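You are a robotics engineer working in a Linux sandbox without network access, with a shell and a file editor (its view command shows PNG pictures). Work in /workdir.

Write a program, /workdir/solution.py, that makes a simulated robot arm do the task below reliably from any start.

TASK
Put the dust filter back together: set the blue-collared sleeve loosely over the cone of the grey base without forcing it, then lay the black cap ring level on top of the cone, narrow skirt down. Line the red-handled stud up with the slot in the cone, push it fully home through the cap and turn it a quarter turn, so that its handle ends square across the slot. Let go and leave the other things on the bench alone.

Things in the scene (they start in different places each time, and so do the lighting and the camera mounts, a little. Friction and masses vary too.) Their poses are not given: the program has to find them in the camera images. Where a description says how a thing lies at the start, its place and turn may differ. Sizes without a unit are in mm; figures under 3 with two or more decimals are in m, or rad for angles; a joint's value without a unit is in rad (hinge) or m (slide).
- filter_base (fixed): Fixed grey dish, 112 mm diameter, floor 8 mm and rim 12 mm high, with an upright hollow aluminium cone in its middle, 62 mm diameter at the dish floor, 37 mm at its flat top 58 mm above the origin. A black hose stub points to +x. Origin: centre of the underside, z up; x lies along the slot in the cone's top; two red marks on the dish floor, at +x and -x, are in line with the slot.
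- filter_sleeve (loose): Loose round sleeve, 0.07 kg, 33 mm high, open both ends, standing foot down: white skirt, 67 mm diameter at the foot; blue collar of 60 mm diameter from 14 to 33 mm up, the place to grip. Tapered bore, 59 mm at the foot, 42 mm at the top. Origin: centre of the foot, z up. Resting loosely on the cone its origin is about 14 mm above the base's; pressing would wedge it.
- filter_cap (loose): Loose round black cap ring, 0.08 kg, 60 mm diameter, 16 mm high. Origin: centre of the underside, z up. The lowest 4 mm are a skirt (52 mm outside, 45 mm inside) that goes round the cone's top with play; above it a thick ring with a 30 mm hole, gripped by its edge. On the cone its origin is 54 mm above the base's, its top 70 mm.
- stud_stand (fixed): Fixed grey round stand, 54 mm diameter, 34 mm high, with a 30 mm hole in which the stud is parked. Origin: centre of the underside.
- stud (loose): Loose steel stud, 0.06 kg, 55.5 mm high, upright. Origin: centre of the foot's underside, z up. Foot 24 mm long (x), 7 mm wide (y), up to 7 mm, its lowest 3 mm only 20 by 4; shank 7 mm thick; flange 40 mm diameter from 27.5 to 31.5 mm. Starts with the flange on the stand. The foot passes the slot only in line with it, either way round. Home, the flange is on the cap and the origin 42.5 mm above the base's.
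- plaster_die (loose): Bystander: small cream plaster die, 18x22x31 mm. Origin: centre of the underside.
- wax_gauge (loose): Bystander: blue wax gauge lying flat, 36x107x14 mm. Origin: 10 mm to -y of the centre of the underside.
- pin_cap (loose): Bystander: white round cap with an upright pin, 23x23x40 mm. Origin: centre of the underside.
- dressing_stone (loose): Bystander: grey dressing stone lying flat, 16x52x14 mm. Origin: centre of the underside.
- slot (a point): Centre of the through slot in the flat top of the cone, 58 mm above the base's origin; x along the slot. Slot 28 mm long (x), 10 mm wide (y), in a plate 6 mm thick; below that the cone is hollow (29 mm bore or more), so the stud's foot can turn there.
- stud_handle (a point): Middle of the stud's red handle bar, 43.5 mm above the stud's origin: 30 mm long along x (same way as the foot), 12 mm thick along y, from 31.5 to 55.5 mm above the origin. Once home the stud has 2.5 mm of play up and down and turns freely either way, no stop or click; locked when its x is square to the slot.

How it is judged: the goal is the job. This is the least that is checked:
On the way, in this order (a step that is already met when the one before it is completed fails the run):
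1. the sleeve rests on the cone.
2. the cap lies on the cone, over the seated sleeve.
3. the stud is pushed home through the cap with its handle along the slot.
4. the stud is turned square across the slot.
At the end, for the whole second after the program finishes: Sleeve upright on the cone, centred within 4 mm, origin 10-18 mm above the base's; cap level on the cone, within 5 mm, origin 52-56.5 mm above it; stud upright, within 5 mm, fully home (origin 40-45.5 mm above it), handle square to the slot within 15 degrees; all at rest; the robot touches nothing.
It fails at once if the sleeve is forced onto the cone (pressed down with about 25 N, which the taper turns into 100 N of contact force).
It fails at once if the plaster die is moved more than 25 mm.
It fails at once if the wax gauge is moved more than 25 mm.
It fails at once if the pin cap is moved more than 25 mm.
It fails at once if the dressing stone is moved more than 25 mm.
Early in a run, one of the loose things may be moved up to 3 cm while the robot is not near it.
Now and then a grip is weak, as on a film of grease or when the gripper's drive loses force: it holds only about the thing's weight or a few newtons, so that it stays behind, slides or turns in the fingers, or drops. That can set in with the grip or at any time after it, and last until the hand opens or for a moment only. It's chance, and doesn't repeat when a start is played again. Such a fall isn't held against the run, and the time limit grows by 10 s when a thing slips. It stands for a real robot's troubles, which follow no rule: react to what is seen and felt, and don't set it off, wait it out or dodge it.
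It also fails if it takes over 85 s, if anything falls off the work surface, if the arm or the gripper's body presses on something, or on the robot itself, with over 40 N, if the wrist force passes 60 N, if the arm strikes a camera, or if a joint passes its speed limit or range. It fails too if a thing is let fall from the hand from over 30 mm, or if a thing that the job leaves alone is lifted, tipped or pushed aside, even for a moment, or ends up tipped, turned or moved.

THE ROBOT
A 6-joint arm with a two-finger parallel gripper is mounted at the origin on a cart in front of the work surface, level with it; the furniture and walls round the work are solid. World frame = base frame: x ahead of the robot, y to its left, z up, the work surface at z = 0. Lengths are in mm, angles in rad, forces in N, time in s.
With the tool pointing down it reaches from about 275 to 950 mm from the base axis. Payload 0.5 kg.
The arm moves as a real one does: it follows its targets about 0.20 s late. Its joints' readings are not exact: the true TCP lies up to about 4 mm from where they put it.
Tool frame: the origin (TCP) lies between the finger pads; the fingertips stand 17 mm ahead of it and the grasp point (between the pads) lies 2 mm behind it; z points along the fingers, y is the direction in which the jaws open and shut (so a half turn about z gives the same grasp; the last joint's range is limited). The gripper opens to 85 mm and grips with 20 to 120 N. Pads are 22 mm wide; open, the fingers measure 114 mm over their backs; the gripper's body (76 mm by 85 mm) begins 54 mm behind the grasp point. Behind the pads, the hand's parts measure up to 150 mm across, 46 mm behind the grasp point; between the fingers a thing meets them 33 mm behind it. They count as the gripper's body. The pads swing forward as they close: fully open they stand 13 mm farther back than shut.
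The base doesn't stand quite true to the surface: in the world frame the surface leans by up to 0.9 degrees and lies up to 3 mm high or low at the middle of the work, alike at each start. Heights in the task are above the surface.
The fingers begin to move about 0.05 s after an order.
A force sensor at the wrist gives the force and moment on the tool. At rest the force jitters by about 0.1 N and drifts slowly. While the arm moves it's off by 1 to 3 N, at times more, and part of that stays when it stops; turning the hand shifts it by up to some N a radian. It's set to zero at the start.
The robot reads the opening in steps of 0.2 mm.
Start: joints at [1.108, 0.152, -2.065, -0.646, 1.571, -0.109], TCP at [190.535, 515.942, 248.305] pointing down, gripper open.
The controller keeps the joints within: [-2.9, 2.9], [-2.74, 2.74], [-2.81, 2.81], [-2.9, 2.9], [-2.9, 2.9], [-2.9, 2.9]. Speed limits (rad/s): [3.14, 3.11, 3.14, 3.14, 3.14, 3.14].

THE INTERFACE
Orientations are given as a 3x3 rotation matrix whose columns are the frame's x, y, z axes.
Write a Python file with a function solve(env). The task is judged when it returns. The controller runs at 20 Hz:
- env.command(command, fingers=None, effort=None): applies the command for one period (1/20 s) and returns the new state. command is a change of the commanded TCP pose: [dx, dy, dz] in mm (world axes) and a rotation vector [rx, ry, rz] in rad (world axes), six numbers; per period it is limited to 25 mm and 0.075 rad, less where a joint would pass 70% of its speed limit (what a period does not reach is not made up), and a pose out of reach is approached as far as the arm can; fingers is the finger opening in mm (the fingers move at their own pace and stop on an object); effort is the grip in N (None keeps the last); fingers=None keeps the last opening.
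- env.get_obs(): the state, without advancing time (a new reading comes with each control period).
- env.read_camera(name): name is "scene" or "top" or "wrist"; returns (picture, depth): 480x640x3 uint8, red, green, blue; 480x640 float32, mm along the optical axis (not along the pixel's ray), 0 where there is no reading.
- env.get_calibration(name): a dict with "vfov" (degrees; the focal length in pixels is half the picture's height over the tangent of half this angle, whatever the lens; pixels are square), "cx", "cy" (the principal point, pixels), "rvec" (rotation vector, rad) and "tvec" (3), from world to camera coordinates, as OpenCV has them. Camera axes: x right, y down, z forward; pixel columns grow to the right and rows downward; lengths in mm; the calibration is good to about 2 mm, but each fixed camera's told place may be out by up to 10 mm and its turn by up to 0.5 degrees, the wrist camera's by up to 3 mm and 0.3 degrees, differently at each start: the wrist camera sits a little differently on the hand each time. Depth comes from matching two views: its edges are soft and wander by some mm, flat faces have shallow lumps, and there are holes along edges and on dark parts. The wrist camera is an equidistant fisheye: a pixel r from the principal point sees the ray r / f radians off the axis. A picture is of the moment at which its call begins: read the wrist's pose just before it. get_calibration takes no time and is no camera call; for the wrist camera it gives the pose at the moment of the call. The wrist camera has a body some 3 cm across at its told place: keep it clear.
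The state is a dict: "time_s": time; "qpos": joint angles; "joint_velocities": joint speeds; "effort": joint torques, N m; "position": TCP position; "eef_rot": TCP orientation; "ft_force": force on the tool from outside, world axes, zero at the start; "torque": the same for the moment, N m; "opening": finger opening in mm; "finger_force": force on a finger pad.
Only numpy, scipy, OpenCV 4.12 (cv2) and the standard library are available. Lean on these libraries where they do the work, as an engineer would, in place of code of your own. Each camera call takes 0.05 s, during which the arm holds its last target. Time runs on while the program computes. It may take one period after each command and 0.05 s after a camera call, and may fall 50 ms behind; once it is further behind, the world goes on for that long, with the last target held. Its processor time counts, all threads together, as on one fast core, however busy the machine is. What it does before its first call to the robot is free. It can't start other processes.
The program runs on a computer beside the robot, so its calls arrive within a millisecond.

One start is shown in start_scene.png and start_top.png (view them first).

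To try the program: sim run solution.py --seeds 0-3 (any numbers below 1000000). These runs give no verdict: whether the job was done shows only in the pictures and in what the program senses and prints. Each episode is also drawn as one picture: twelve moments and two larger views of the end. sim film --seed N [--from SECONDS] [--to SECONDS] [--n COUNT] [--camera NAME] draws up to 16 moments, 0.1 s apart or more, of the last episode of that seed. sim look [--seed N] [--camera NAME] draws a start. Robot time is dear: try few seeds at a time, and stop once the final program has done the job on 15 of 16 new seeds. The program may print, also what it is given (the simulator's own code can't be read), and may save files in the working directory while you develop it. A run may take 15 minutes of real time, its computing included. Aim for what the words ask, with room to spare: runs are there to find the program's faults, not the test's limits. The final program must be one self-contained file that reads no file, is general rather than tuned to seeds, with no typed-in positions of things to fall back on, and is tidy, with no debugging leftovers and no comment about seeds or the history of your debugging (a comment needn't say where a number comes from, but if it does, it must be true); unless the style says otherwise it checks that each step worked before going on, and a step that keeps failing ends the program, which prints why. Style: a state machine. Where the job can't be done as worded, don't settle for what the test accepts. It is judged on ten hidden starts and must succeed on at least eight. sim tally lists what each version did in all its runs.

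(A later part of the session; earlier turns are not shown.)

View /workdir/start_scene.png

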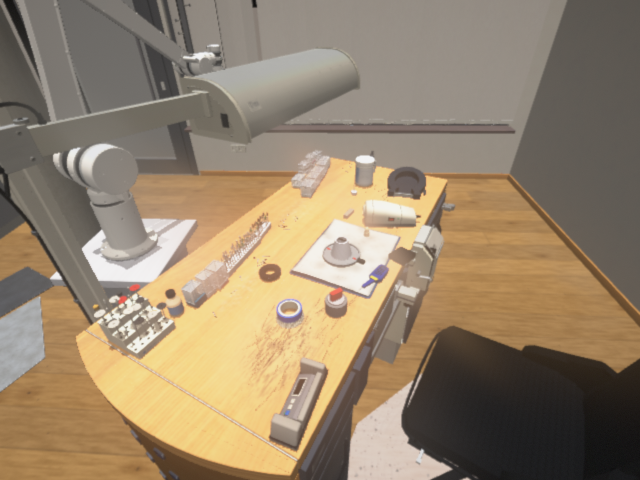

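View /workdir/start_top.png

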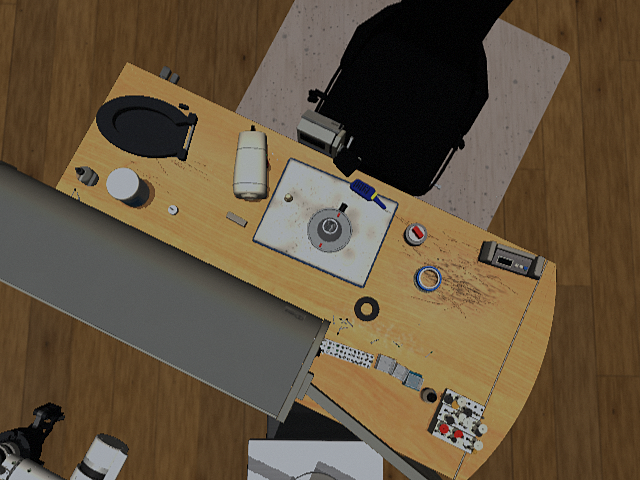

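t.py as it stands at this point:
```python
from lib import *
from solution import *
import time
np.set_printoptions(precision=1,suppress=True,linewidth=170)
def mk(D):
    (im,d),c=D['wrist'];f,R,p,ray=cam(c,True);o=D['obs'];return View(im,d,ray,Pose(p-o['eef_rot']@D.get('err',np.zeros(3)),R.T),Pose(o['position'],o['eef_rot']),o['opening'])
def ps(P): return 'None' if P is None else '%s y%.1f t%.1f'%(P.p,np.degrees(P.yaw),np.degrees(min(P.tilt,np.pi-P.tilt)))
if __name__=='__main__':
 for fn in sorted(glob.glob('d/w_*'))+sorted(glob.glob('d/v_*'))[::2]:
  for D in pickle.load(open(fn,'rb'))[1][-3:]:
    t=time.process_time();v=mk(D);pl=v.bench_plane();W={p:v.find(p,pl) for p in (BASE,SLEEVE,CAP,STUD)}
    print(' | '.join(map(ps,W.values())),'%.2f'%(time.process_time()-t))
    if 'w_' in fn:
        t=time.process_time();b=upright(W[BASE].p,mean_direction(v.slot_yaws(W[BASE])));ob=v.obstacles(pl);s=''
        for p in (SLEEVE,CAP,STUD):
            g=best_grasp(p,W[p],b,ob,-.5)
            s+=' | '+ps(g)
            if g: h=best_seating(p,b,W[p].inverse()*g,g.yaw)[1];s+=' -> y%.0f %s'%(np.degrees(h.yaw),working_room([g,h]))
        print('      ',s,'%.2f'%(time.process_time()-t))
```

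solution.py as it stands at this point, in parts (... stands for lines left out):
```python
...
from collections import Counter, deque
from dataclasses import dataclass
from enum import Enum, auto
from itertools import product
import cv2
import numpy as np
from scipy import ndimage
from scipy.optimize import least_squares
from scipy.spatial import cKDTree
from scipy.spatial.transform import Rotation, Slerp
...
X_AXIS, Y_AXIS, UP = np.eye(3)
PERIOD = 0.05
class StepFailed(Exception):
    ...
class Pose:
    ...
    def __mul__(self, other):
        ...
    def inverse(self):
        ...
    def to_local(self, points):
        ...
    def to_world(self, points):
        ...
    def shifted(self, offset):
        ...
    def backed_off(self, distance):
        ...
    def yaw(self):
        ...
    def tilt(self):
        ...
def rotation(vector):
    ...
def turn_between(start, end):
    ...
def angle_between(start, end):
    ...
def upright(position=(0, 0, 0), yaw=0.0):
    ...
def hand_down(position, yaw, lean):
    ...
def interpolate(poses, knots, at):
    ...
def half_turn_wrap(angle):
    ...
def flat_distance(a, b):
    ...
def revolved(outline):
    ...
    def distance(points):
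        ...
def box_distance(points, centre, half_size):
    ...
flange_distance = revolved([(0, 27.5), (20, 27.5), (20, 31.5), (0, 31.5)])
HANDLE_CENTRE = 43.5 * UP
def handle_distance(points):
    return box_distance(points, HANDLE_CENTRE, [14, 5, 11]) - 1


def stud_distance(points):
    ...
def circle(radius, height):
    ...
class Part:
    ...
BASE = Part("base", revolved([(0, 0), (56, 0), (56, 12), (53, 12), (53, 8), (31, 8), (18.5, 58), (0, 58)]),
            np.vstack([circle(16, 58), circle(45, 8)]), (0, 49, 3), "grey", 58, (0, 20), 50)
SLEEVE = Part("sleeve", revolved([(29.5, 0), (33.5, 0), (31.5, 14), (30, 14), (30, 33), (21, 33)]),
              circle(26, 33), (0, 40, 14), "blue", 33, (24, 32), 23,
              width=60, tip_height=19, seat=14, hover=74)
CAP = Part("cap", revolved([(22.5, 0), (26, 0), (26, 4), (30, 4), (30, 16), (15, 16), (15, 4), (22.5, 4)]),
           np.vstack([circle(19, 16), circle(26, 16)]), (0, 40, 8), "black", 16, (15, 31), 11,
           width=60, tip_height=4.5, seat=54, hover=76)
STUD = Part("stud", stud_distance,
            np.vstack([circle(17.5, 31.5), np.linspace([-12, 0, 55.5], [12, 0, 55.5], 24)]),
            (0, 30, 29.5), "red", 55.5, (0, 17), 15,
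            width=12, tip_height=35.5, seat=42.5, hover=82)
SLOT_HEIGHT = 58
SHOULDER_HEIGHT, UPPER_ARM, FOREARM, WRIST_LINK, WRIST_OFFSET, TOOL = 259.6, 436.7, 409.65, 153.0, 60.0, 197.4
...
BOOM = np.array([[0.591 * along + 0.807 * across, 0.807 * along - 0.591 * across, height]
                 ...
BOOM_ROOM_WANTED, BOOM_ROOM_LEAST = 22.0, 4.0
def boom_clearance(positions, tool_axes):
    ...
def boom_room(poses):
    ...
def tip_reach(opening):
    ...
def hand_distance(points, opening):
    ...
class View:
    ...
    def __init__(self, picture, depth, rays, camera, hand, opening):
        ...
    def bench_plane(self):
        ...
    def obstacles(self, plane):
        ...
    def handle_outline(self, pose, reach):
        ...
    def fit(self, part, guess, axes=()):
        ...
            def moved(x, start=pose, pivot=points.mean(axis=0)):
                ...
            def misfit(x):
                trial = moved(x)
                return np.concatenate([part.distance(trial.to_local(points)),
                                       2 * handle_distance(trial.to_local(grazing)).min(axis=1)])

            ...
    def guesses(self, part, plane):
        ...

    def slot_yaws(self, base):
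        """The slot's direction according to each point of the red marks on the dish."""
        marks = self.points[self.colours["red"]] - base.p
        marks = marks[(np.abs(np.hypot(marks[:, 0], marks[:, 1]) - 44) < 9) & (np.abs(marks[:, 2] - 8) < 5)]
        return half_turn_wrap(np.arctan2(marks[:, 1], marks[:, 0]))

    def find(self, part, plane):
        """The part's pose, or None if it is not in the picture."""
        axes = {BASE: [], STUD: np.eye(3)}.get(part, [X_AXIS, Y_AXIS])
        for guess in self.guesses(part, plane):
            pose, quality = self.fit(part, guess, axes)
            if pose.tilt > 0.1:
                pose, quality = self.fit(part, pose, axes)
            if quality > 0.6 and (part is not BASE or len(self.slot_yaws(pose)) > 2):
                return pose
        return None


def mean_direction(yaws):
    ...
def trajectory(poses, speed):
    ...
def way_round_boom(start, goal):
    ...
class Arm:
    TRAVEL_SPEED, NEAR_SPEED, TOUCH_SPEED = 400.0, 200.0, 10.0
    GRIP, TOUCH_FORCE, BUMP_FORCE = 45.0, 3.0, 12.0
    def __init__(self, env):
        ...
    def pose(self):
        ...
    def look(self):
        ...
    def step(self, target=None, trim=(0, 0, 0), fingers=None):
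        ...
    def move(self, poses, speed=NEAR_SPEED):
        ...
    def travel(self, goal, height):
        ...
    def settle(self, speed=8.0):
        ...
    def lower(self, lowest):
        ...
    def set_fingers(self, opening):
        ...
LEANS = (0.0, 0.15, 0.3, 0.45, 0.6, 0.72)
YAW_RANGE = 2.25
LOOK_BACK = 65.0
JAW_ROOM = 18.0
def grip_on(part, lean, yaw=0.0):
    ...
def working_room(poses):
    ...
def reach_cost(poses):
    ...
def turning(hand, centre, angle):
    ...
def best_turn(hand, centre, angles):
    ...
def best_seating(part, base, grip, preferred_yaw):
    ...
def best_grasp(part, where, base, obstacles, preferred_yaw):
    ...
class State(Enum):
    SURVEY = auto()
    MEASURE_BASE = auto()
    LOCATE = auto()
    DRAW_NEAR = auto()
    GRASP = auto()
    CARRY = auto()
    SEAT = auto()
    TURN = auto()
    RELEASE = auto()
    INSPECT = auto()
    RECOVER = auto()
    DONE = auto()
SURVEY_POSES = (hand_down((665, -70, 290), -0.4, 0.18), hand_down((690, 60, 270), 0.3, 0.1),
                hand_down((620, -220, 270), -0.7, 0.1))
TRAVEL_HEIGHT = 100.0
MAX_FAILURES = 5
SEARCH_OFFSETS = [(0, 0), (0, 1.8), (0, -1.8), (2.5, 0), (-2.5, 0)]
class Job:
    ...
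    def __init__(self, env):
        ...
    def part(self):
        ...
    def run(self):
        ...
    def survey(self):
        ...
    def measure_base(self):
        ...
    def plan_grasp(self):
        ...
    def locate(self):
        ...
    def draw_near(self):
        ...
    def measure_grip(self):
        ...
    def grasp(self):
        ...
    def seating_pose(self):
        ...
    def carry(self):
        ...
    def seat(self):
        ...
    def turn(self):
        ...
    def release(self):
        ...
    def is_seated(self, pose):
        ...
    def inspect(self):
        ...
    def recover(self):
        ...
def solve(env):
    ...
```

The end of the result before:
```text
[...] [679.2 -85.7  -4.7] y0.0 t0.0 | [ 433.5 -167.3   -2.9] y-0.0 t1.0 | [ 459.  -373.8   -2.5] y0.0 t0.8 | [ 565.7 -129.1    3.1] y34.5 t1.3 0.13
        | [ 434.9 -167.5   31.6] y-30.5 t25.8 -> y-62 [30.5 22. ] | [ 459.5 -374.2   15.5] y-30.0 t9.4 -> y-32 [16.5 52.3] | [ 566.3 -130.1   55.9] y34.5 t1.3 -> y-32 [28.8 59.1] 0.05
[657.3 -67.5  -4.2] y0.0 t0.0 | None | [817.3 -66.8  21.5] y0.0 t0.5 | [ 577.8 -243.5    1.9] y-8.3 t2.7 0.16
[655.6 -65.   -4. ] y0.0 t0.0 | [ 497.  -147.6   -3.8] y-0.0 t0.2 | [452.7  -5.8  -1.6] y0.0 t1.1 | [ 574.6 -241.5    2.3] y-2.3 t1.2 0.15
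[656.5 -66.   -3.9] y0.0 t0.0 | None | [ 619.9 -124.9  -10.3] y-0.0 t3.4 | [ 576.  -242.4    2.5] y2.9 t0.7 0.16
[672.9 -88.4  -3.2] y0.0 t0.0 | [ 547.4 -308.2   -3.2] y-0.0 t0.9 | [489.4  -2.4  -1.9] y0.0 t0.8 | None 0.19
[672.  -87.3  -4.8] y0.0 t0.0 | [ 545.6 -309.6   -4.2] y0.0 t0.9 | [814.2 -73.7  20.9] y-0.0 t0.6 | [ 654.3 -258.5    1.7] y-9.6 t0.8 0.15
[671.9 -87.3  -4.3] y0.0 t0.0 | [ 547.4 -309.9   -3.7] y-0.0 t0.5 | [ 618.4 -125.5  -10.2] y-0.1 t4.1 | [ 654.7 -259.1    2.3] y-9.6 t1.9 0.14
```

```bash
cd /workdir; cat > ov.py <<'E'
from t import *
def proj(P,D):
    c=D['wrist'][1];f,R,p,_=cam(c);X=(P-p+D['obs']['eef_rot']@D.get('err',np.zeros(3)))@R.T;r=np.hypot(X[:,0],X[:,1]);a=np.arctan2(r,X[:,2]);return X[:,:2]*(f*a/r)[:,None]+[c['cx'],c['cy']]
def draw(D,part,pose,h=50,s=4):
    im=D['wrist'][0][0][...,::-1]
    if part is STUD:
        Ls=[circle(20,31.5),np.array([[15,6,55.5],[15,-6,55.5],[-15,-6,55.5],[-15,6,55.5]])]
    elif part is BASE: Ls=[circle(18.5,58),circle(56,12),np.array([[14,5,58],[14,-5,58],[-14,-5,58],[-14,5,58]])]
    else: Ls=[circle(30,part.top),circle(21 if part is SLEEVE else 15,part.top)]
    c=proj(pose.to_world(np.array([[0,0,part.top*.8]])),D)[0].round()
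    I=cv2.warpAffine(im,np.array([[s,0,-s*(c[0]-h)],[0,s,-s*(c[1]-h)]]),(2*h*s,2*h*s))
    for L in Ls: cv2.polylines(I,[((proj(pose.to_world(L),D)-c+h)*s).round().astype(np.int32)],True,(0,255,0))
    return I
if __name__=='__main__':
  A=[]
  for fn in sorted(glob.glob('d/v_*')):
    for D in pickle.load(open(fn,'rb'))[1][-3:]:
        v=mk(D);pl=v.bench_plane();p=next(v.guesses(STUD,pl));s=ps(p)
        for i in range(3): p,q=v.fit(STUD,p,np.eye(3));s+=' | '+ps(p)
        print(s,q);A.append(draw(D,STUD,p))
  cv2.imwrite('v.png',np.vstack([np.hstack(A[i::3]) for i in range(3)]))
E
python ov.py
```

View /workdir/v.png

```text
[ 579.6 -240.7   -0.6] y-5.8 t0.0 | [ 577.8 -243.5    1.9] y-8.3 t2.7 | [ 577.9 -243.6    1.9] y-8.6 t2.7 | [ 577.9 -243.6    1.9] y-8.6 t2.8 0.6458333333333334
[ 577.  -240.8    2.8] y-4.9 t0.0 | [ 574.6 -241.5    2.3] y-2.3 t1.2 | [ 574.6 -241.5    2.3] y-2.3 t1.2 | [ 574.6 -241.5    2.3] y-2.3 t1.2 0.9375
[ 579.8 -239.5    2.3] y0.1 t0.0 | [ 576.  -242.4    2.5] y2.9 t0.7 | [ 575.9 -242.7    2.5] y3.4 t0.9 | [ 575.9 -242.7    2.5] y3.4 t0.9 0.8333333333333334
[ 640.7 -108.9    2. ] y-21.0 t0.0 | [ 638.  -111.4    1.9] y-20.4 t1.1 | [ 637.9 -111.4    2. ] y-20.5 t1.1 | [ 638.  -111.5    2. ] y-20.5 t1.1 0.8125
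[ 639.4 -111.3    1.5] y-18.3 t0.0 | [ 638.2 -108.4    1.4] y-20.6 t0.6 | [ 638.1 -108.2    1.5] y-20.7 t0.8 | [ 638.1 -108.2    1.5] y-20.7 t0.8 0.9166666666666666
[ 640.5 -109.4    2.6] y-17.6 t0.0 | [ 637.7 -110.5    2.1] y-20.3 t1.2 | [ 637.7 -110.4    2.1] y-19.7 t1.3 | [ 637.6 -110.4    2.1] y-20.2 t1.2 0.9583333333333334
[ 655.8 -253.9   -7.1] y-4.3 t0.0 | [ 656.9 -257.9    4.7] y-2.7 t14.9 | [ 653.7 -256.8    5. ] y-4.0 t14.2 | [ 654.9 -257.3    4.8] y-4.0 t14.6 0.375
[ 655.4 -257.1    2.1] y-14.4 t0.0 | [ 654.3 -258.5    1.7] y-9.6 t0.8 | [ 654.4 -258.5    1.7] y-9.6 t0.7 | [ 654.4 -258.5    1.7] y-9.7 t0.8 0.9791666666666666
[ 656.3 -254.4    2. ] y-10.3 t0.0 | [ 654.7 -259.1    2.3] y-9.6 t1.9 | [ 654.6 -259.6    2.6] y-9.8 t2.7 | [ 654.6 -259.9    2.6] y-9.7 t3.0 0.8125
[690.5 -83.1   4.2] y-26.4 t0.0 | [688.2 -85.9   4.6] y-25.0 t1.7 | [688.2 -86.    4.6] y-25.1 t1.7 | [688.2 -86.    4.6] y-25.0 t1.7 0.8541666666666666
[687.3 -88.8   4.4] y-23.7 t0.0 | [688.  -85.2   4.4] y-24.1 t1.7 | [688.1 -85.1   4.4] y-23.9 t1.9 | [688.1 -85.1   4.4] y-23.9 t1.9 0.8541666666666666
[688.9 -86.4   4.3] y-24.6 t0.0 | [689.  -85.7   3.9] y-26.1 t0.5 | [688.6 -85.7   3.8] y-25.9 t0.8 | [688.7 -85.6   3.9] y-25.9 t0.8 1.0
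```

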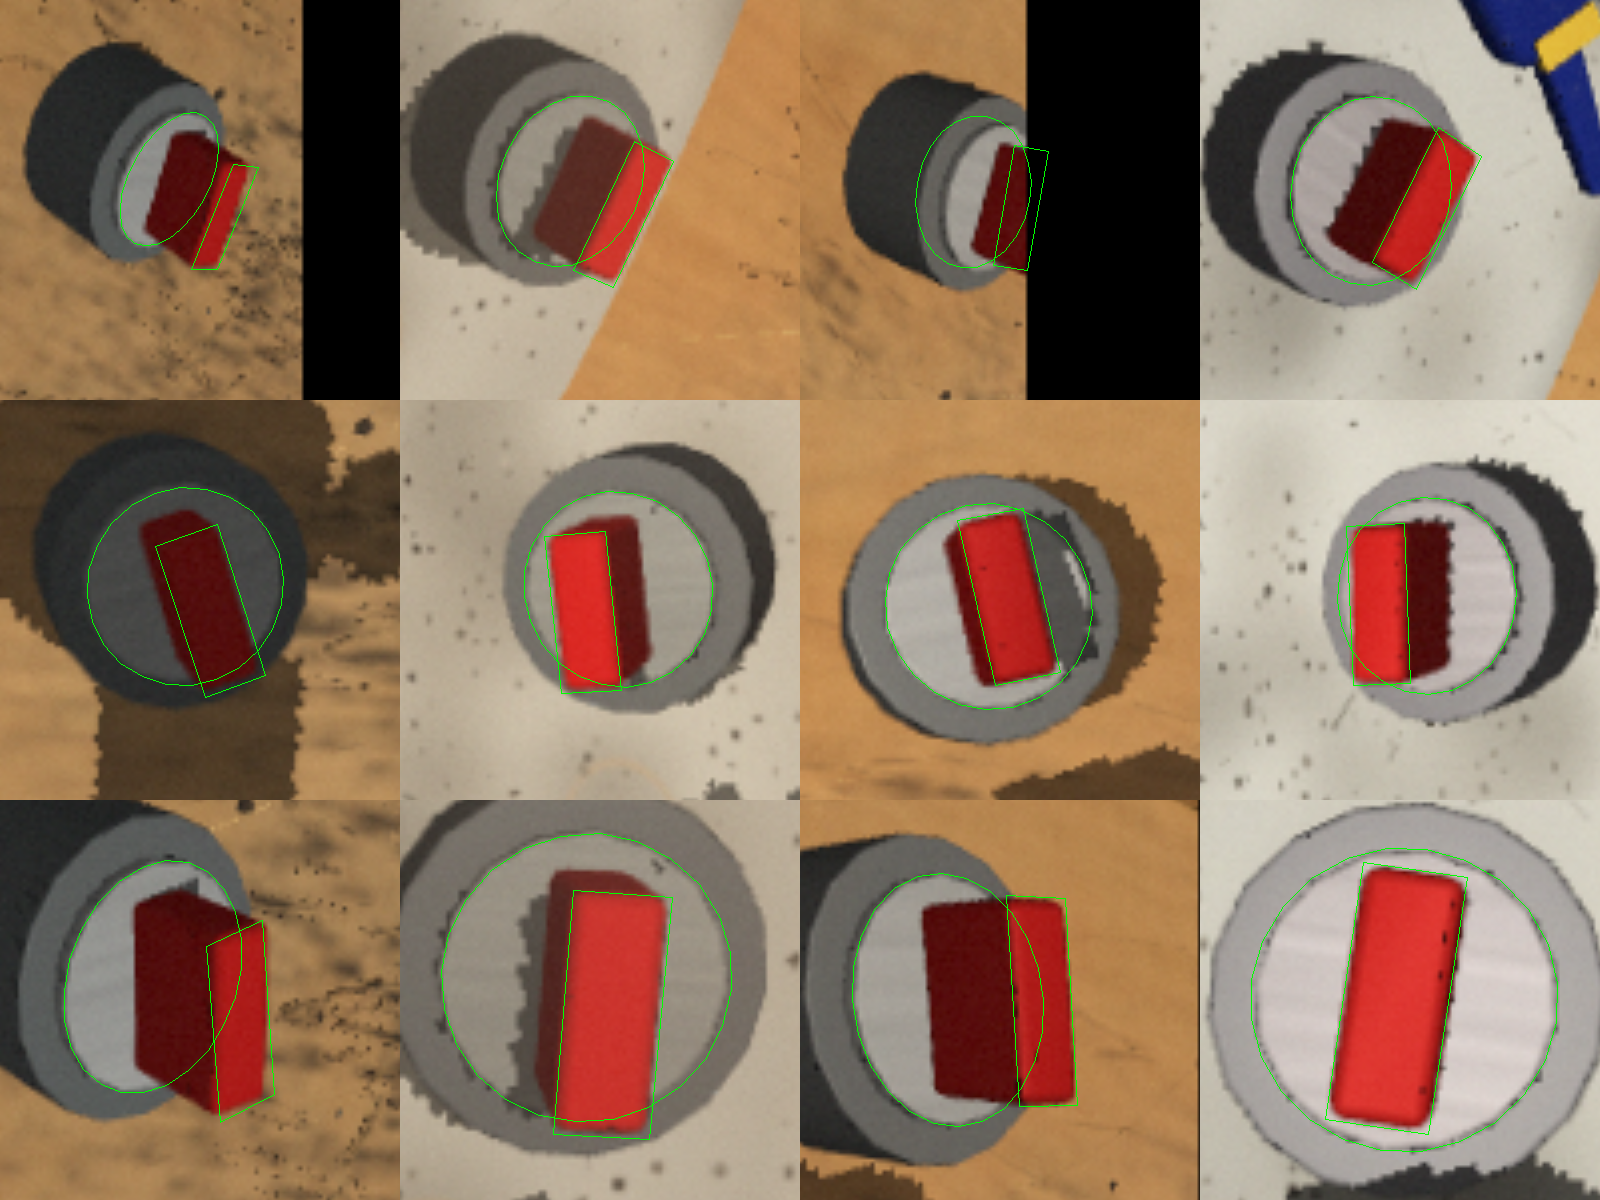

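```bash
cd /workdir; python - <<'E'
s=open('solution.py').read()
def rep(a,b):
    global s
    assert s.count(a)==1,a
    s=s.replace(a,b)
rep("[14, 5, 11]) - 1","[13, 4, 10]) - 2")
rep("2 * handle_distance(trial","4 * handle_distance(trial")
rep("""            if quality > 0.6 and (part is not BASE or len(self.slot_yaws(pose)) > 2):
                return pose
""","""            if quality > 0.6 and self.is_plausible(part, pose):
                return pose if pose.tilt > 0.06 else self.fit(part, upright(pose.p, pose.yaw), axes[2:])[0]
""")
rep("""    def find(self""",'''    def is_plausible(self, part, pose):
        """The base shows a red mark; a ring has next to nothing in or round it at the level of its top."""
        if part is BASE:
            return len(self.slot_yaws(pose)) > 2
        local = pose.to_local(self.points)
        radius = np.hypot(*local[np.abs(local[:, 2] - part.top) < 2.5, :2].T)
        inner = 0 if part is STUD else 13
        return np.sum((radius >= inner) & (radius < 33)) > 0.85 * np.sum(radius < 40)

    def find(self''')
open('solution.py','w').write(s)
E
cat > go.sh <<'E'
cat solution.py hook.txt > dev.py; sim run dev.py --seeds $1
E
sh go.sh 0-1
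```

```text
seed 0: ran (36.68 s, 0.28 s of it while the program computed)
  peaks (forces smoothed over 0.04 s; joint_speed as a share of its limit): {'wrist_N': 28.26, 'joint_speed': 0.48}
  printed:
    d/r_19371567.pkl
      2.7 sleeve survey  | dF 9.9 room 29
      6.8 sleeve measure_base [657.9 -66.8  -3.9] yaw -32.9 tilt 0.0 cam [-1.7  0.1  0. ] | dF 8.0 room 49
      8.1 sleeve locate [ 498.5 -148.4   -3.3] yaw 0.0 tilt 0.0 grasp [ 499.2 -148.6   30.4] yaw -15.0 tilt 17.2 | dF 2.5 room 47
     10.3 sleeve grasp inhand [ 9.2  0.1 34.1] yaw -15.6 tilt 16.5 w 58.5 ff 48 | dF 18.8 room 34
     11.8 sleeve carry  | dF 2.2 room 33
     14.3 sleeve seat inhand [ 9.2  0.2 34.1] yaw -15.6 tilt 16.5 w 58.5 ff 49 at [ 0.3  0.2 12.8] | dF 11.0 room 47
     15.6 sleeve release  | dF 12.1 room 47
     15.6 sleeve inspect [ 0.3 -0.2 13. ] yaw 32.9 tilt 0.0
     17.0 cap locate [455.3  -7.   -2. ] yaw 0.0 tilt 0.0 grasp [458.2  -7.7  18.8] yaw -15.0 tilt 41.3 | dF 3.2 room 57
     19.2 cap grasp inhand [11.8  0.4 19.2] yaw -19.5 tilt 40.9 w 57.9 ff 48 | dF 28.6 room 28
     20.9 cap carry  | dF 3.2 room 28
     22.8 cap seat inhand [11.6  0.4 19.3] yaw -19.5 tilt 40.7 w 57.9 ff 49 at [ 0.   0.3 53.9] | dF 7.1 room 37
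     23.9 cap release  | dF 7.2 room 37
     23.9 cap inspect [ 0.3  0.6 53.7] yaw 32.9 tilt 0.0
     25.5 stud locate [ 577.3 -242.     2.5] yaw -3.8 tilt 0.0 grasp [ 577.3 -242.    55.3] yaw -3.8 tilt 0.0 | dF 5.8 room 37
     27.6 stud grasp inhand [-0.7 -0.1 54. ] yaw -0.1 tilt 1.0 w 10.9 ff 47 | dF 4.5 room 46
     29.3 stud carry  | dF 3.7 room 51
     32.4 stud seat inhand [-1.1 -0.1 54. ] yaw -0.1 tilt 1.6 w 10.9 ff 48 at [ 0.3  0.4 42.9] | dF 7.4 room 46
     34.1 stud turn  | dF 10.7 room 46
     35.2 stud release  | dF 13.2 room 47
     35.2 stud inspect [-0.5  1.  42.5] yaw 90.3 tilt 0.0
    The filter is assembled and locked.
seed 1: ran (40.04 s, 0.29 s of it while the program computed)
  peaks (forces smoothed over 0.04 s; joint_speed as a share of its limit): {'wrist_N': 30.31, 'joint_speed': 0.41}
  printed:
    d/r_19371568.pkl
      4.2 sleeve survey  | dF 6.0 room 29
      7.7 sleeve measure_base [535.7 145.6  -2.5] yaw 31.2 tilt 0.0 cam [-1.4 -2.4  0. ] | dF 4.0 room 20
     10.1 sleeve locate [ 449.2 -245.4   -4. ] yaw 0.0 tilt 0.0 grasp [ 449.8 -245.7   29.7] yaw -30.0 tilt 17.2 | dF 2.4 room 24
     12.2 sleeve grasp inhand [ 9.  -0.4 34.1] yaw -31.0 tilt 16.6 w 58.5 ff 48 | dF 16.8 room 41
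     14.7 sleeve carry  | dF 2.9 room 25
     17.2 sleeve seat inhand [ 8.9 -0.4 34.1] yaw -31.0 tilt 16.3 w 58.5 ff 49 at [ 0.6  0.4 12.2] | dF 15.5 room 26
     18.5 sleeve release  | dF 16.9 room 26
     18.5 sleeve inspect [-0.  -0.5 12.5] yaw -31.2 tilt 0.0
     19.8 cap locate [482.5 -44.   -2.8] yaw 0.0 tilt 0.0 grasp [484.6 -44.   17.9] yaw 0.0 tilt 34.4 | dF 2.3 room 26
     22.0 cap grasp inhand [ 9.9 -0.3 20.2] yaw 0.0 tilt 33.7 w 58.1 ff 48 | dF 30.6 room 28
     23.7 cap carry  | dF 2.7 room 28
     25.6 cap seat inhand [10.  -0.1 20.2] yaw 0.0 tilt 33.6 w 58.1 ff 49 at [ 0.2 -0.  53.8] | dF 10.4 room 55
     26.8 cap release  | dF 10.2 room 55
     26.8 cap inspect [ 0.6 -0.  53.7] yaw -31.2 tilt 0.0
     28.4 stud locate [ 638.8 -112.3    2. ] yaw -19.8 tilt 0.0 grasp [ 638.8 -112.3   54.8] yaw -19.8 tilt 0.0 | dF 3.5 room 45
     30.5 stud grasp inhand [-0.8 -0.4 54. ] yaw 0.0 tilt 1.0 w 10.9 ff 47 | dF 4.8 room 50
     32.7 stud carry  | dF 3.7 room 19
     35.8 stud seat inhand [-1.  -0.9 57.4] yaw 0.0 tilt 1.4 w 10.7 ff 52 at [ 0.5  0.3 42.9] | dF 8.6 room 21
     37.5 stud turn  | dF 7.9 room 21
     38.6 stud release  | dF 14.3 room 23
     38.6 stud inspect [-1.6 -1.5 42.6] yaw -91.0 tilt 0.0
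    The filter is assembled and locked.
seed 0 drawn, picture: /workdir/pics/film_25_0.png
seed 1 drawn, picture: /workdir/pics/film_25_1.png
2 run
```

View /workdir/pics/film_25_1.png

```bash
cd /workdir; cat > lg.py <<'E'
import sys,pickle,numpy as np
np.set_printoptions(precision=1,suppress=True,linewidth=170)
L,V=pickle.load(open(sys.argv[1],'rb'))
for r in sys.argv[2:]:
    a,b,*k=map(float,r.split(':'));print()
    for s,t,o in [l for l in L if a<=l[2]['time_s']<=b][::int(k[0]) if k else 1]:
        print('%.2f'%o['time_s'],s,o['position'],t-o['position'],o['ft_force'],'%.1f %.0f'%(o['opening'],o['finger_force']))
E
python lg.py d/r_19371568.pkl 10.9:12 15.9:17.7 20.6:21.8 30.5:33:2 35.2:38:2
```

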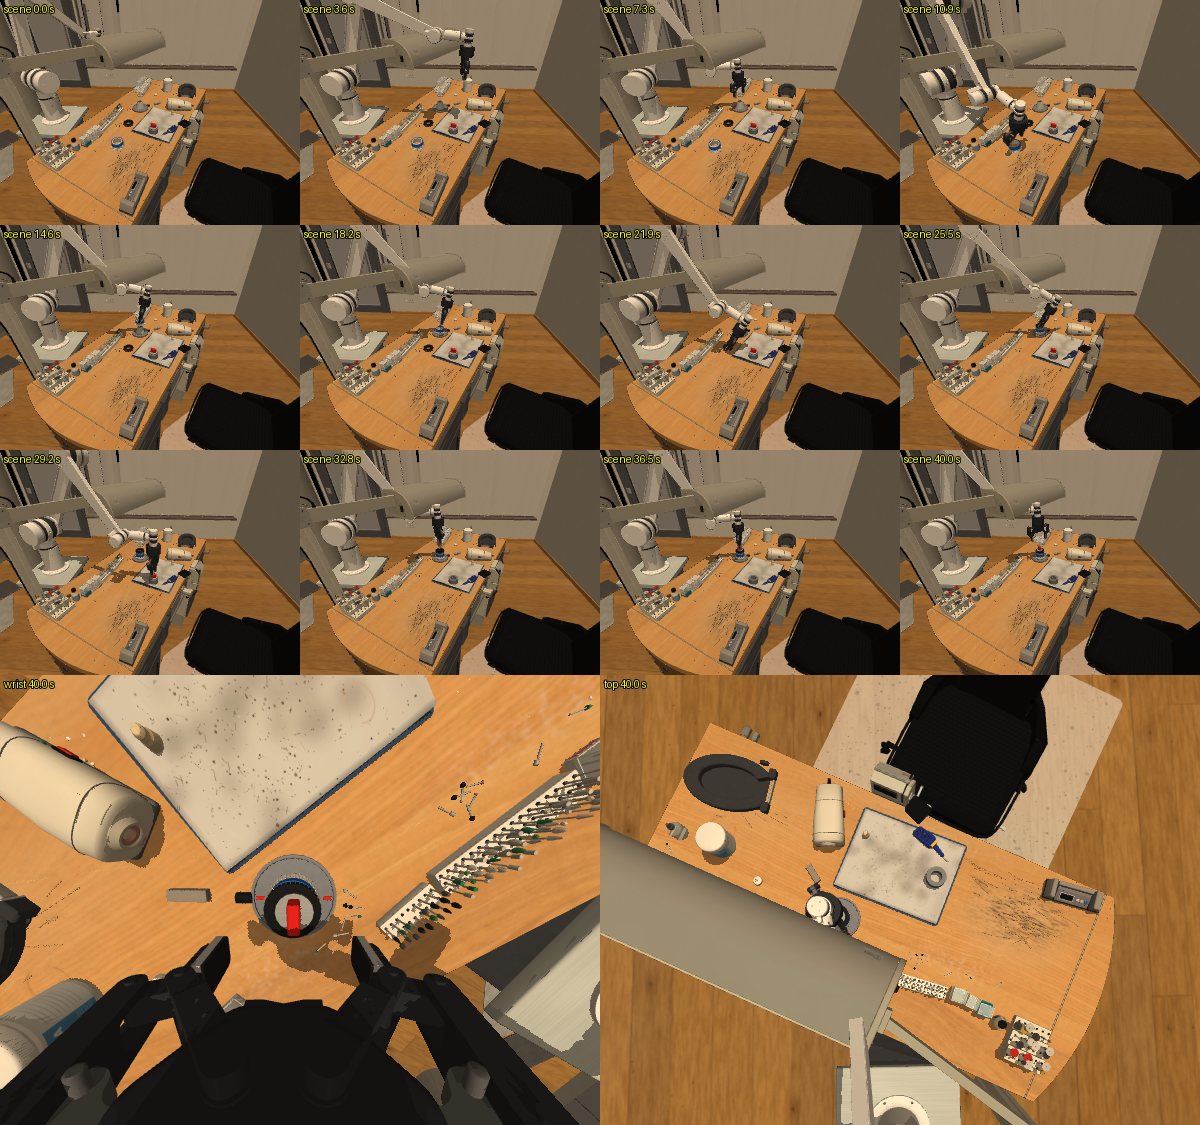

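```text

10.93 sleeve grasp [ 456.3 -247.5   53.3] [ -5.6   1.2 -20. ] [-5.2  1.   0.9] 78.0 0
10.98 sleeve grasp [ 454.6 -247.2   47.7] [ -4.4   1.3 -16.8] [-5.3  0.8  0.8] 78.0 0
11.03 sleeve grasp [ 453.  -246.7   42.7] [ -3.2   0.9 -12.9] [-5.7  0.8  0.7] 78.0 0
11.08 sleeve grasp [ 451.7 -246.1   38.4] [-1.9  0.4 -8.7] [-6.   1.   0.8] 78.0 0
11.13 sleeve grasp [ 450.8 -245.6   35.2] [-1.  -0.1 -5.5] [-5.4  1.1 -0. ] 78.0 0
11.18 sleeve grasp [ 450.3 -245.4   33.2] [-0.5 -0.3 -3.5] [-5.5  1.1  0.5] 78.0 0
11.23 sleeve grasp [ 450.2 -245.3   32.1] [-0.4 -0.4 -2.4] [-5.5  0.9  0.5] 78.0 0
11.28 sleeve grasp [ 450.2 -245.4   31.6] [-0.4 -0.4 -1.9] [-5.3  0.9  0.5] 78.0 0
11.33 sleeve grasp [ 450.4 -245.4   31.4] [-0.5 -0.3 -1.7] [-5.4  1.   0.6] 78.0 0
11.38 sleeve grasp [ 450.4 -245.5   31.3] [-0.6 -0.2 -1.6] [-5.1  0.9  0.7] 78.0 0
11.43 sleeve grasp [ 450.5 -245.5   31.3] [-0.7 -0.2 -1.5] [-5.4  0.9  0.6] 72.4 0
11.48 sleeve grasp [ 450.4 -245.5   31.1] [-0.6 -0.2 -1.4] [-5.2  0.8  0.7] 65.3 0
11.53 sleeve grasp [ 450.7 -245.7   31.4] [-0.9  0.  -1.6] [-7.5  3.7 15. ] 58.7 48
11.58 sleeve grasp [ 450.9 -245.9   31.4] [-1.1  0.2 -1.7] [-7.9  4.  17. ] 58.7 45
11.63 sleeve grasp [ 450.9 -245.9   31.4] [-1.1  0.2 -1.7] [-8.   3.9 16.9] 58.7 45
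11.68 sleeve grasp [ 450.9 -245.9   31.4] [-1.1  0.2 -0.5] [-8.   3.8 16.8] 58.7 45
11.73 sleeve grasp [ 450.9 -245.9   31.4] [-1.1  0.2  1.9] [-8.   3.9 16.7] 58.7 45
11.78 sleeve grasp [ 450.9 -245.9   31.4] [-1.1  0.2  4.3] [-8.   3.8 16.7] 58.7 45
11.83 sleeve grasp [ 450.9 -245.9   31.5] [-1.1  0.2  6.7] [-6.6  2.9 12.9] 58.7 46
11.88 sleeve grasp [ 450.5 -245.6   31.7] [-0.6 -0.1  8.8] [-5.1  0.7  1.4] 58.5 48
11.93 sleeve grasp [ 449.6 -245.    32.3] [ 0.2 -0.7  9.4] [-5.2  0.9 -0.4] 58.5 48
11.98 sleeve grasp [ 449.3 -244.8   33.8] [ 0.5 -0.9  7.9] [-5.2  0.6 -0.6] 58.5 48

15.93 sleeve seat [537.1 145.8  56.1] [-0.4 -0.5 -1.8] [-3.9  0.  -0.2] 58.5 48
15.98 sleeve seat [537.2 145.8  56. ] [-0.5 -0.5 -2.3] [-3.9 -0.1 -0.2] 58.5 48
16.03 sleeve seat [537.2 145.8  55.9] [-0.5 -0.5 -2.6] [-4.2 -0.2 -0.2] 58.5 48
16.08 sleeve seat [537.3 145.8  55.6] [-0.6 -0.6 -2.8] [-3.9 -0.3 -0.2] 58.5 48
16.13 sleeve seat [537.2 145.8  55.1] [-0.5 -0.5 -2.9] [-4.  -0.2 -0.3] 58.5 48
16.18 sleeve seat [536.9 145.8  54.5] [-0.2 -0.5 -2.8] [-4.   0.1 -0.1] 58.5 48
16.23 sleeve seat [536.7 145.7  53.9] [-0.  -0.5 -2.7] [-3.9 -0.  -0.2] 58.5 48
16.28 sleeve seat [536.6 145.7  53.4] [ 0.1 -0.5 -2.6] [-3.8 -0.  -0.3] 58.5 48
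16.33 sleeve seat [536.5 145.7  52.8] [ 0.2 -0.4 -2.6] [-3.7 -0.1 -0.1] 58.5 48
16.38 sleeve seat [536.5 145.7  52.3] [ 0.2 -0.4 -2.6] [-3.7 -0.2 -0.1] 58.5 48
16.43 sleeve seat [536.5 145.7  51.8] [ 0.2 -0.4 -2.6] [-3.7 -0.2 -0.1] 58.5 48
16.48 sleeve seat [536.5 145.7  51.4] [ 0.2 -0.4 -2.6] [-3.9 -0.3 -0.2] 58.5 48
16.53 sleeve seat [536.5 145.7  50.9] [ 0.2 -0.4 -2.6] [-3.8  0.  -0.2] 58.5 48
16.58 sleeve seat [536.5 145.7  50.4] [ 0.2 -0.4 -2.6] [-3.8 -0.1 -0.2] 58.5 48
16.63 sleeve seat [536.5 145.6  49.9] [ 0.2 -0.4 -2.6] [-3.7  0.  -0.2] 58.5 48
16.68 sleeve seat [536.5 145.6  49.4] [ 0.2 -0.4 -2.6] [-3.8 -0.1  0.1] 58.5 48
16.73 sleeve seat [536.5 145.6  48.9] [ 0.2 -0.3 -2.6] [-3.8 -0.   0. ] 58.5 48
16.78 sleeve seat [536.5 145.6  48.4] [ 0.2 -0.3 -2.6] [-3.8 -0.2 -0.2] 58.5 48
16.83 sleeve seat [536.5 145.6  47.9] [ 0.2 -0.3 -2.6] [-3.8 -0.1 -0.4] 58.5 48
16.88 sleeve seat [536.6 145.6  47.4] [ 0.1 -0.3 -2.6] [-3.6 -0.1 -0.1] 58.5 48
16.93 sleeve seat [536.6 145.6  46.9] [ 0.1 -0.4 -2.7] [-3.4  0.3  0.1] 58.5 48
16.98 sleeve seat [536.7 145.7  46.5] [ 0.  -0.4 -2.7] [-3.8  1.   0.9] 58.5 48
17.03 sleeve seat [536.8 145.7  46. ] [-0.1 -0.5 -2.8] [-3.8  2.   1.5] 58.5 48
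17.08 sleeve seat [536.8 145.8  45.6] [-0.1 -0.5 -2.9] [-4.3  3.1  2.2] 58.5 48
17.13 sleeve seat [536.9 145.9  45.2] [-0.2 -0.6 -3. ] [-5.5  3.7  4.8] 58.5 49
17.18 sleeve seat [536.9 145.9  45. ] [-0.2 -0.6  0.3] [-9.7  3.  13.8] 58.5 49
17.23 sleeve release [536.9 145.9  44.9] [-0.2 -0.6  0.3] [-10.3   2.8  15.2] 58.5 49
17.28 sleeve release [536.8 145.4  44.7] [-0.1 -0.1  0.5] [-2.8 -0.7  1.3] 64.3 0
17.33 sleeve release [536.7 145.3  44.7] [-0.  -0.1  0.6] [-3.6  0.1  0.7] 71.4 0
17.38 sleeve release [536.8 145.2  44.7] [-0.1  0.1  0.6] [-3.5 -0.   0.7] 77.4 0
17.43 sleeve release [536.8 145.   44.7] [-0.1  0.2  0.6] [-3.6 -0.1  0.8] 78.0 0
17.48 sleeve release [536.8 144.9  44.7] [0.2 0.4 1.7] [-3.5 -0.1  0.7] 83.6 0
17.53 sleeve release [536.7 144.7  44.6] [1.  0.6 4. ] [-3.4 -0.1  0.6] 85.0 0
17.58 sleeve release [536.3 144.5  44.4] [2.4 0.8 7.6] [-3.5 -0.   0.6] 85.0 0
17.63 sleeve release [535.6 144.3  44.3] [ 4.4  1.1 12.3] [-3.7 -0.   0.1] 85.0 0
17.68 sleeve release [534.9 144.   45.1] [ 6.8  1.4 17.1] [-3.9 -0.   0. ] 85.0 0

20.63 cap grasp [504.8 -44.6  51.6] [-12.5   0.6 -22.5] [-2.6 -0.6  0.8] 78.0 0
20.68 cap grasp [502.  -44.8  45.8] [-12.8   0.8 -21.2] [-2.8 -0.3  1.2] 78.0 0
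20.73 cap grasp [498.9 -44.8  40.1] [-12.    0.8 -18.9] [-2.4 -0.2  0.9] 78.0 0
20.78 cap grasp [495.6 -44.9  34.8] [-10.2   0.9 -15.8] [-2.5 -0.5  0.8] 78.0 0
20.83 cap grasp [492.4 -44.8  30. ] [ -7.8   0.8 -12.1] [-2.7 -0.5  0.6] 78.0 0
20.88 cap grasp [489.7 -44.8  26. ] [-5.1  0.8 -8.2] [-3.2 -0.7  0.2] 78.0 0
20.93 cap grasp [487.6 -44.8  23.1] [-3.   0.8 -5.3] [-2.7 -0.3  0.4] 78.0 0
20.98 cap grasp [486.4 -44.8  21.3] [-1.8  0.8 -3.4] [-2.6 -0.1  0.5] 78.0 0
21.03 cap grasp [485.8 -44.8  20.2] [-1.2  0.8 -2.4] [-2.6 -0.   0.6] 78.0 0
21.08 cap grasp [485.6 -44.9  19.7] [-1.   0.9 -1.9] [-2.6 -0.3  0.7] 78.0 0
21.13 cap grasp [485.6 -44.9  19.5] [-1.   0.9 -1.6] [-2.5 -0.1  0.8] 78.0 0
21.18 cap grasp [485.6 -45.   19.4] [-0.9  1.  -1.5] [-2.4 -0.3  0.7] 78.0 0
21.23 cap grasp [485.5 -45.   19.3] [-0.9  1.  -1.4] [-2.4 -0.1  0.7] 72.4 0
21.28 cap grasp [485.4 -44.9  19.1] [-0.8  0.9 -1.3] [-2.3 -0.1  0.7] 65.3 0
21.33 cap grasp [485.7 -45.1  19.4] [-1.1  1.1 -1.5] [-5.7  3.1 26.9] 58.5 48
21.38 cap grasp [485.8 -45.1  19.3] [-1.2  1.1 -1.5] [-4.4  1.9 31. ] 58.5 43
21.43 cap grasp [485.8 -45.1  19.3] [-1.2  1.1 -1.5] [-4.5  2.  31.2] 58.5 43
21.48 cap grasp [485.8 -45.1  19.3] [-1.2  1.1 -0.3] [-4.4  2.  31. ] 58.5 43
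21.53 cap grasp [485.8 -45.1  19.3] [-1.2  1.1  2.1] [-4.5  1.9 31.1] 58.5 43
21.58 cap grasp [485.8 -45.1  19.4] [-1.2  1.1  4.5] [-4.1  1.9 29.5] 58.5 43
21.63 cap grasp [485.8 -45.1  19.6] [-1.2  1.1  6.7] [-2.8  1.1 14.9] 58.3 45
21.68 cap grasp [485.3 -45.1  19.8] [-0.7  1.1  8.9] [-2.5 -0.3  0. ] 58.1 48
21.73 cap grasp [484.4 -44.9  20.4] [0.2 0.9 9.5] [-2.7 -0.3 -0.1] 58.1 48
21.78 cap grasp [483.7 -44.8  21.8] [0.9 0.8 8.1] [-2.4  0.1 -0.4] 58.1 48

30.51 stud grasp [ 638.7 -112.2   66.4] [ 0.1 -0.1  0.5] [-5.5  1.1 -0.5] 10.9 47
30.66 stud carry [ 638.6 -112.2   66.9] [ 0.2 -0.1  7.2] [-5.6  1.1 -0.6] 11.9 5
30.76 stud carry [ 638.2 -112.1   69.2] [ 0.7 -0.2 21.8] [-6.   1.  -1.5] 10.7 50
30.86 stud carry [ 637.5 -111.9   78.1] [ 1.3  0.1 37.1] [-6.1  0.6 -1.3] 10.7 50
30.96 stud carry [ 636.5 -111.6   94.6] [ 3.2 10.1 41.7] [-5.3  0.6 -1.4] 10.7 50
31.06 stud carry [ 635.8 -109.8  114.7] [ 5.8 30.7 39. ] [-6.2 -0.  -0.8] 10.7 50
31.16 stud carry [637.5 -98.6 134.9] [ 6.8 49.9 33.7] [-6.1 -0.7 -0.8] 10.7 50
31.26 stud carry [639.7 -77.2 152.2] [ 4.  60.1 28.4] [-5.2  0.2  0.2] 10.7 50
31.36 stud carry [641.3 -49.6 166.9] [-4.6 66.5 19.8] [-4.8 -0.   1. ] 10.7 50
31.46 stud carry [641.4 -18.7 179.7] [-17.6  71.6   7.8] [-4.3 -0.4  0.7] 10.7 51
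31.56 stud carry [635.9  15.1 187.2] [-25.8  74.    0.3] [-3.4 -0.1  0.9] 10.7 51
31.66 stud carry [623.6  50.8 188.3] [-27.3  73.9  -1.3] [-3.1 -1.4 -1.3] 10.7 51
31.76 stud carry [610.8  86.4 188.7] [-30.3  60.5  -8.6] [-3.4 -0.4  0.2] 10.7 51
31.86 stud carry [597.  116.9 186.6] [-34.8  35.5 -21.7] [-3.2 -0.1  0.3] 10.7 51
31.96 stud carry [581.2 136.  178.5] [-35.5  11.9 -32.3] [-3.   0.8  0.1] 10.7 51
32.06 stud carry [563.9 142.6 164.8] [-26.9   3.  -29.1] [-3.1 -0.4 -1.2] 10.7 51
32.16 stud carry [549.9 143.1 152.7] [-14.2   2.1 -19.2] [-3.2 -0.8 -1. ] 10.7 51
32.26 stud carry [541.8 142.5 144. ] [ -6.1   2.7 -10.5] [-3.7 -1.  -0.9] 10.7 51
32.36 stud carry [538.9 143.  139.6] [-3.2  2.2 -6.1] [-3.2 -0.6 -0.3] 10.7 51
32.46 stud carry [537.7 143.9 137.2] [-2.   1.3 -3.7] [-2.9 -0.6 -0.3] 10.7 51
32.56 stud carry [536.9 144.5 135.9] [-1.2  0.7 -2.4] [-2.7 -0.9 -0.6] 10.7 51
32.66 stud carry [536.4 144.9 135.2] [-0.7  0.3 -1.7] [-2.7 -1.  -0.4] 10.7 51
32.81 stud seat [536.  145.2 134.6] [-0.3  0.  -1.8] [-2.7 -0.8 -0.4] 10.7 51
32.91 stud seat [535.9 145.3 134.2] [-0.4 -0.1 -4.9] [-2.7 -0.8 -0.1] 10.7 51

35.21 stud seat [535.5 145.2 101. ] [ 0.  -0.  -2.6] [-2.8 -0.8 -0.4] 10.7 51
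35.31 stud seat [535.5 145.2 100. ] [ 0.  -0.  -2.6] [-2.6 -0.8 -0.4] 10.7 51
35.41 stud seat [535.5 145.2  99. ] [ 0.  -0.  -2.6] [-2.6 -0.7 -0.4] 10.7 51
35.51 stud seat [535.5 145.2  98. ] [ 0.  -0.  -2.6] [-2.7 -1.  -0.3] 10.7 51
35.61 stud seat [536.1 145.3  97.8] [-0.6 -0.1  0. ] [-4.2 -1.3  7.2] 10.7 52
35.71 stud seat [536.2 145.3  97.7] [-0.7 -0.1  0.1] [-4.3 -1.3  8.1] 10.7 52
35.86 stud turn [536.2 145.3  97.7] [-0.8 -0.2  0.3] [-4.4 -1.3  8.1] 10.7 52
35.96 stud turn [536.2 145.2  97.8] [-0.8 -0.1  0.6] [-3.6 -1.2  8. ] 10.7 52
36.06 stud turn [536.3 145.1  97.8] [-1. -0.  1.] [-2.8 -1.3  7. ] 10.7 52
36.16 stud turn [536.3 144.9  97.8] [-1.1  0.2  1. ] [-3.3 -0.8  6.6] 10.7 52
36.26 stud turn [536.4 144.5  97.8] [-1.3  0.5  1. ] [-3.7 -0.9  7.3] 10.7 52
36.36 stud turn [536.4 144.2  97.8] [-1.4  0.8  1. ] [-4.1 -0.8  7.2] 10.7 52
36.46 stud turn [536.4 144.1  97.8] [-1.6  0.9  1. ] [-5.2  0.7  7.5] 10.7 52
36.56 stud turn [536.4 144.   97.7] [-1.6  1.   1.1] [-5.7  2.   8.1] 10.7 52
36.66 stud turn [536.2 143.9  97.7] [-1.6  1.1  1.1] [-6.3  1.9  8.4] 10.7 52
36.76 stud turn [536.  143.9  97.7] [-1.4  1.2  1.1] [-6.3  2.1  8.6] 10.7 52
36.86 stud turn [535.7 143.8  97.7] [-1.3  1.4  1.1] [-6.7  2.2  9.1] 10.7 52
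36.96 stud turn [535.4 143.7  97.7] [-1.1  1.5  1.1] [-6.9  2.8 11.1] 10.7 52
37.06 stud turn [535.1 143.5  97.7] [-0.8  1.8  1.1] [-7.6  2.2 12.2] 10.7 52
37.16 stud turn [534.7 143.3  97.7] [-0.5  2.   1.2] [-7.2  2.6 13.5] 10.7 52
37.26 stud turn [534.6 143.3  97.7] [-0.4  2.   1. ] [-7.9  2.9 13.4] 10.7 52
37.36 stud turn [534.6 143.3  97.7] [-0.4  2.   0.7] [-7.7  3.1 13.7] 10.7 52
37.46 stud turn [534.6 143.3  97.7] [-0.4  2.   0.4] [-7.3  3.  13.6] 10.7 52
37.56 stud release [533.7 143.2  96.9] [0.5 2.1 1.2] [-7.   3.9 -0.4] 16.5 0
37.66 stud release [533.3 143.4  96.6] [0.9 1.9 1.5] [-6.6  3.6  0.3] 29.5 0
37.76 stud release [533.  143.8  96.4] [1.2 1.5 2.8] [-6.4  3.5  0.1] 36.0 0
37.86 stud release [532.5 144.2  96.3] [1.7 1.2 8.6] [-6.6  3.7 -0. ] 50.7 0
37.96 stud release [531.8 144.4  98.6] [ 2.2  1.1 16.4] [-7.   3.8 -0.3] 65.3 0
```

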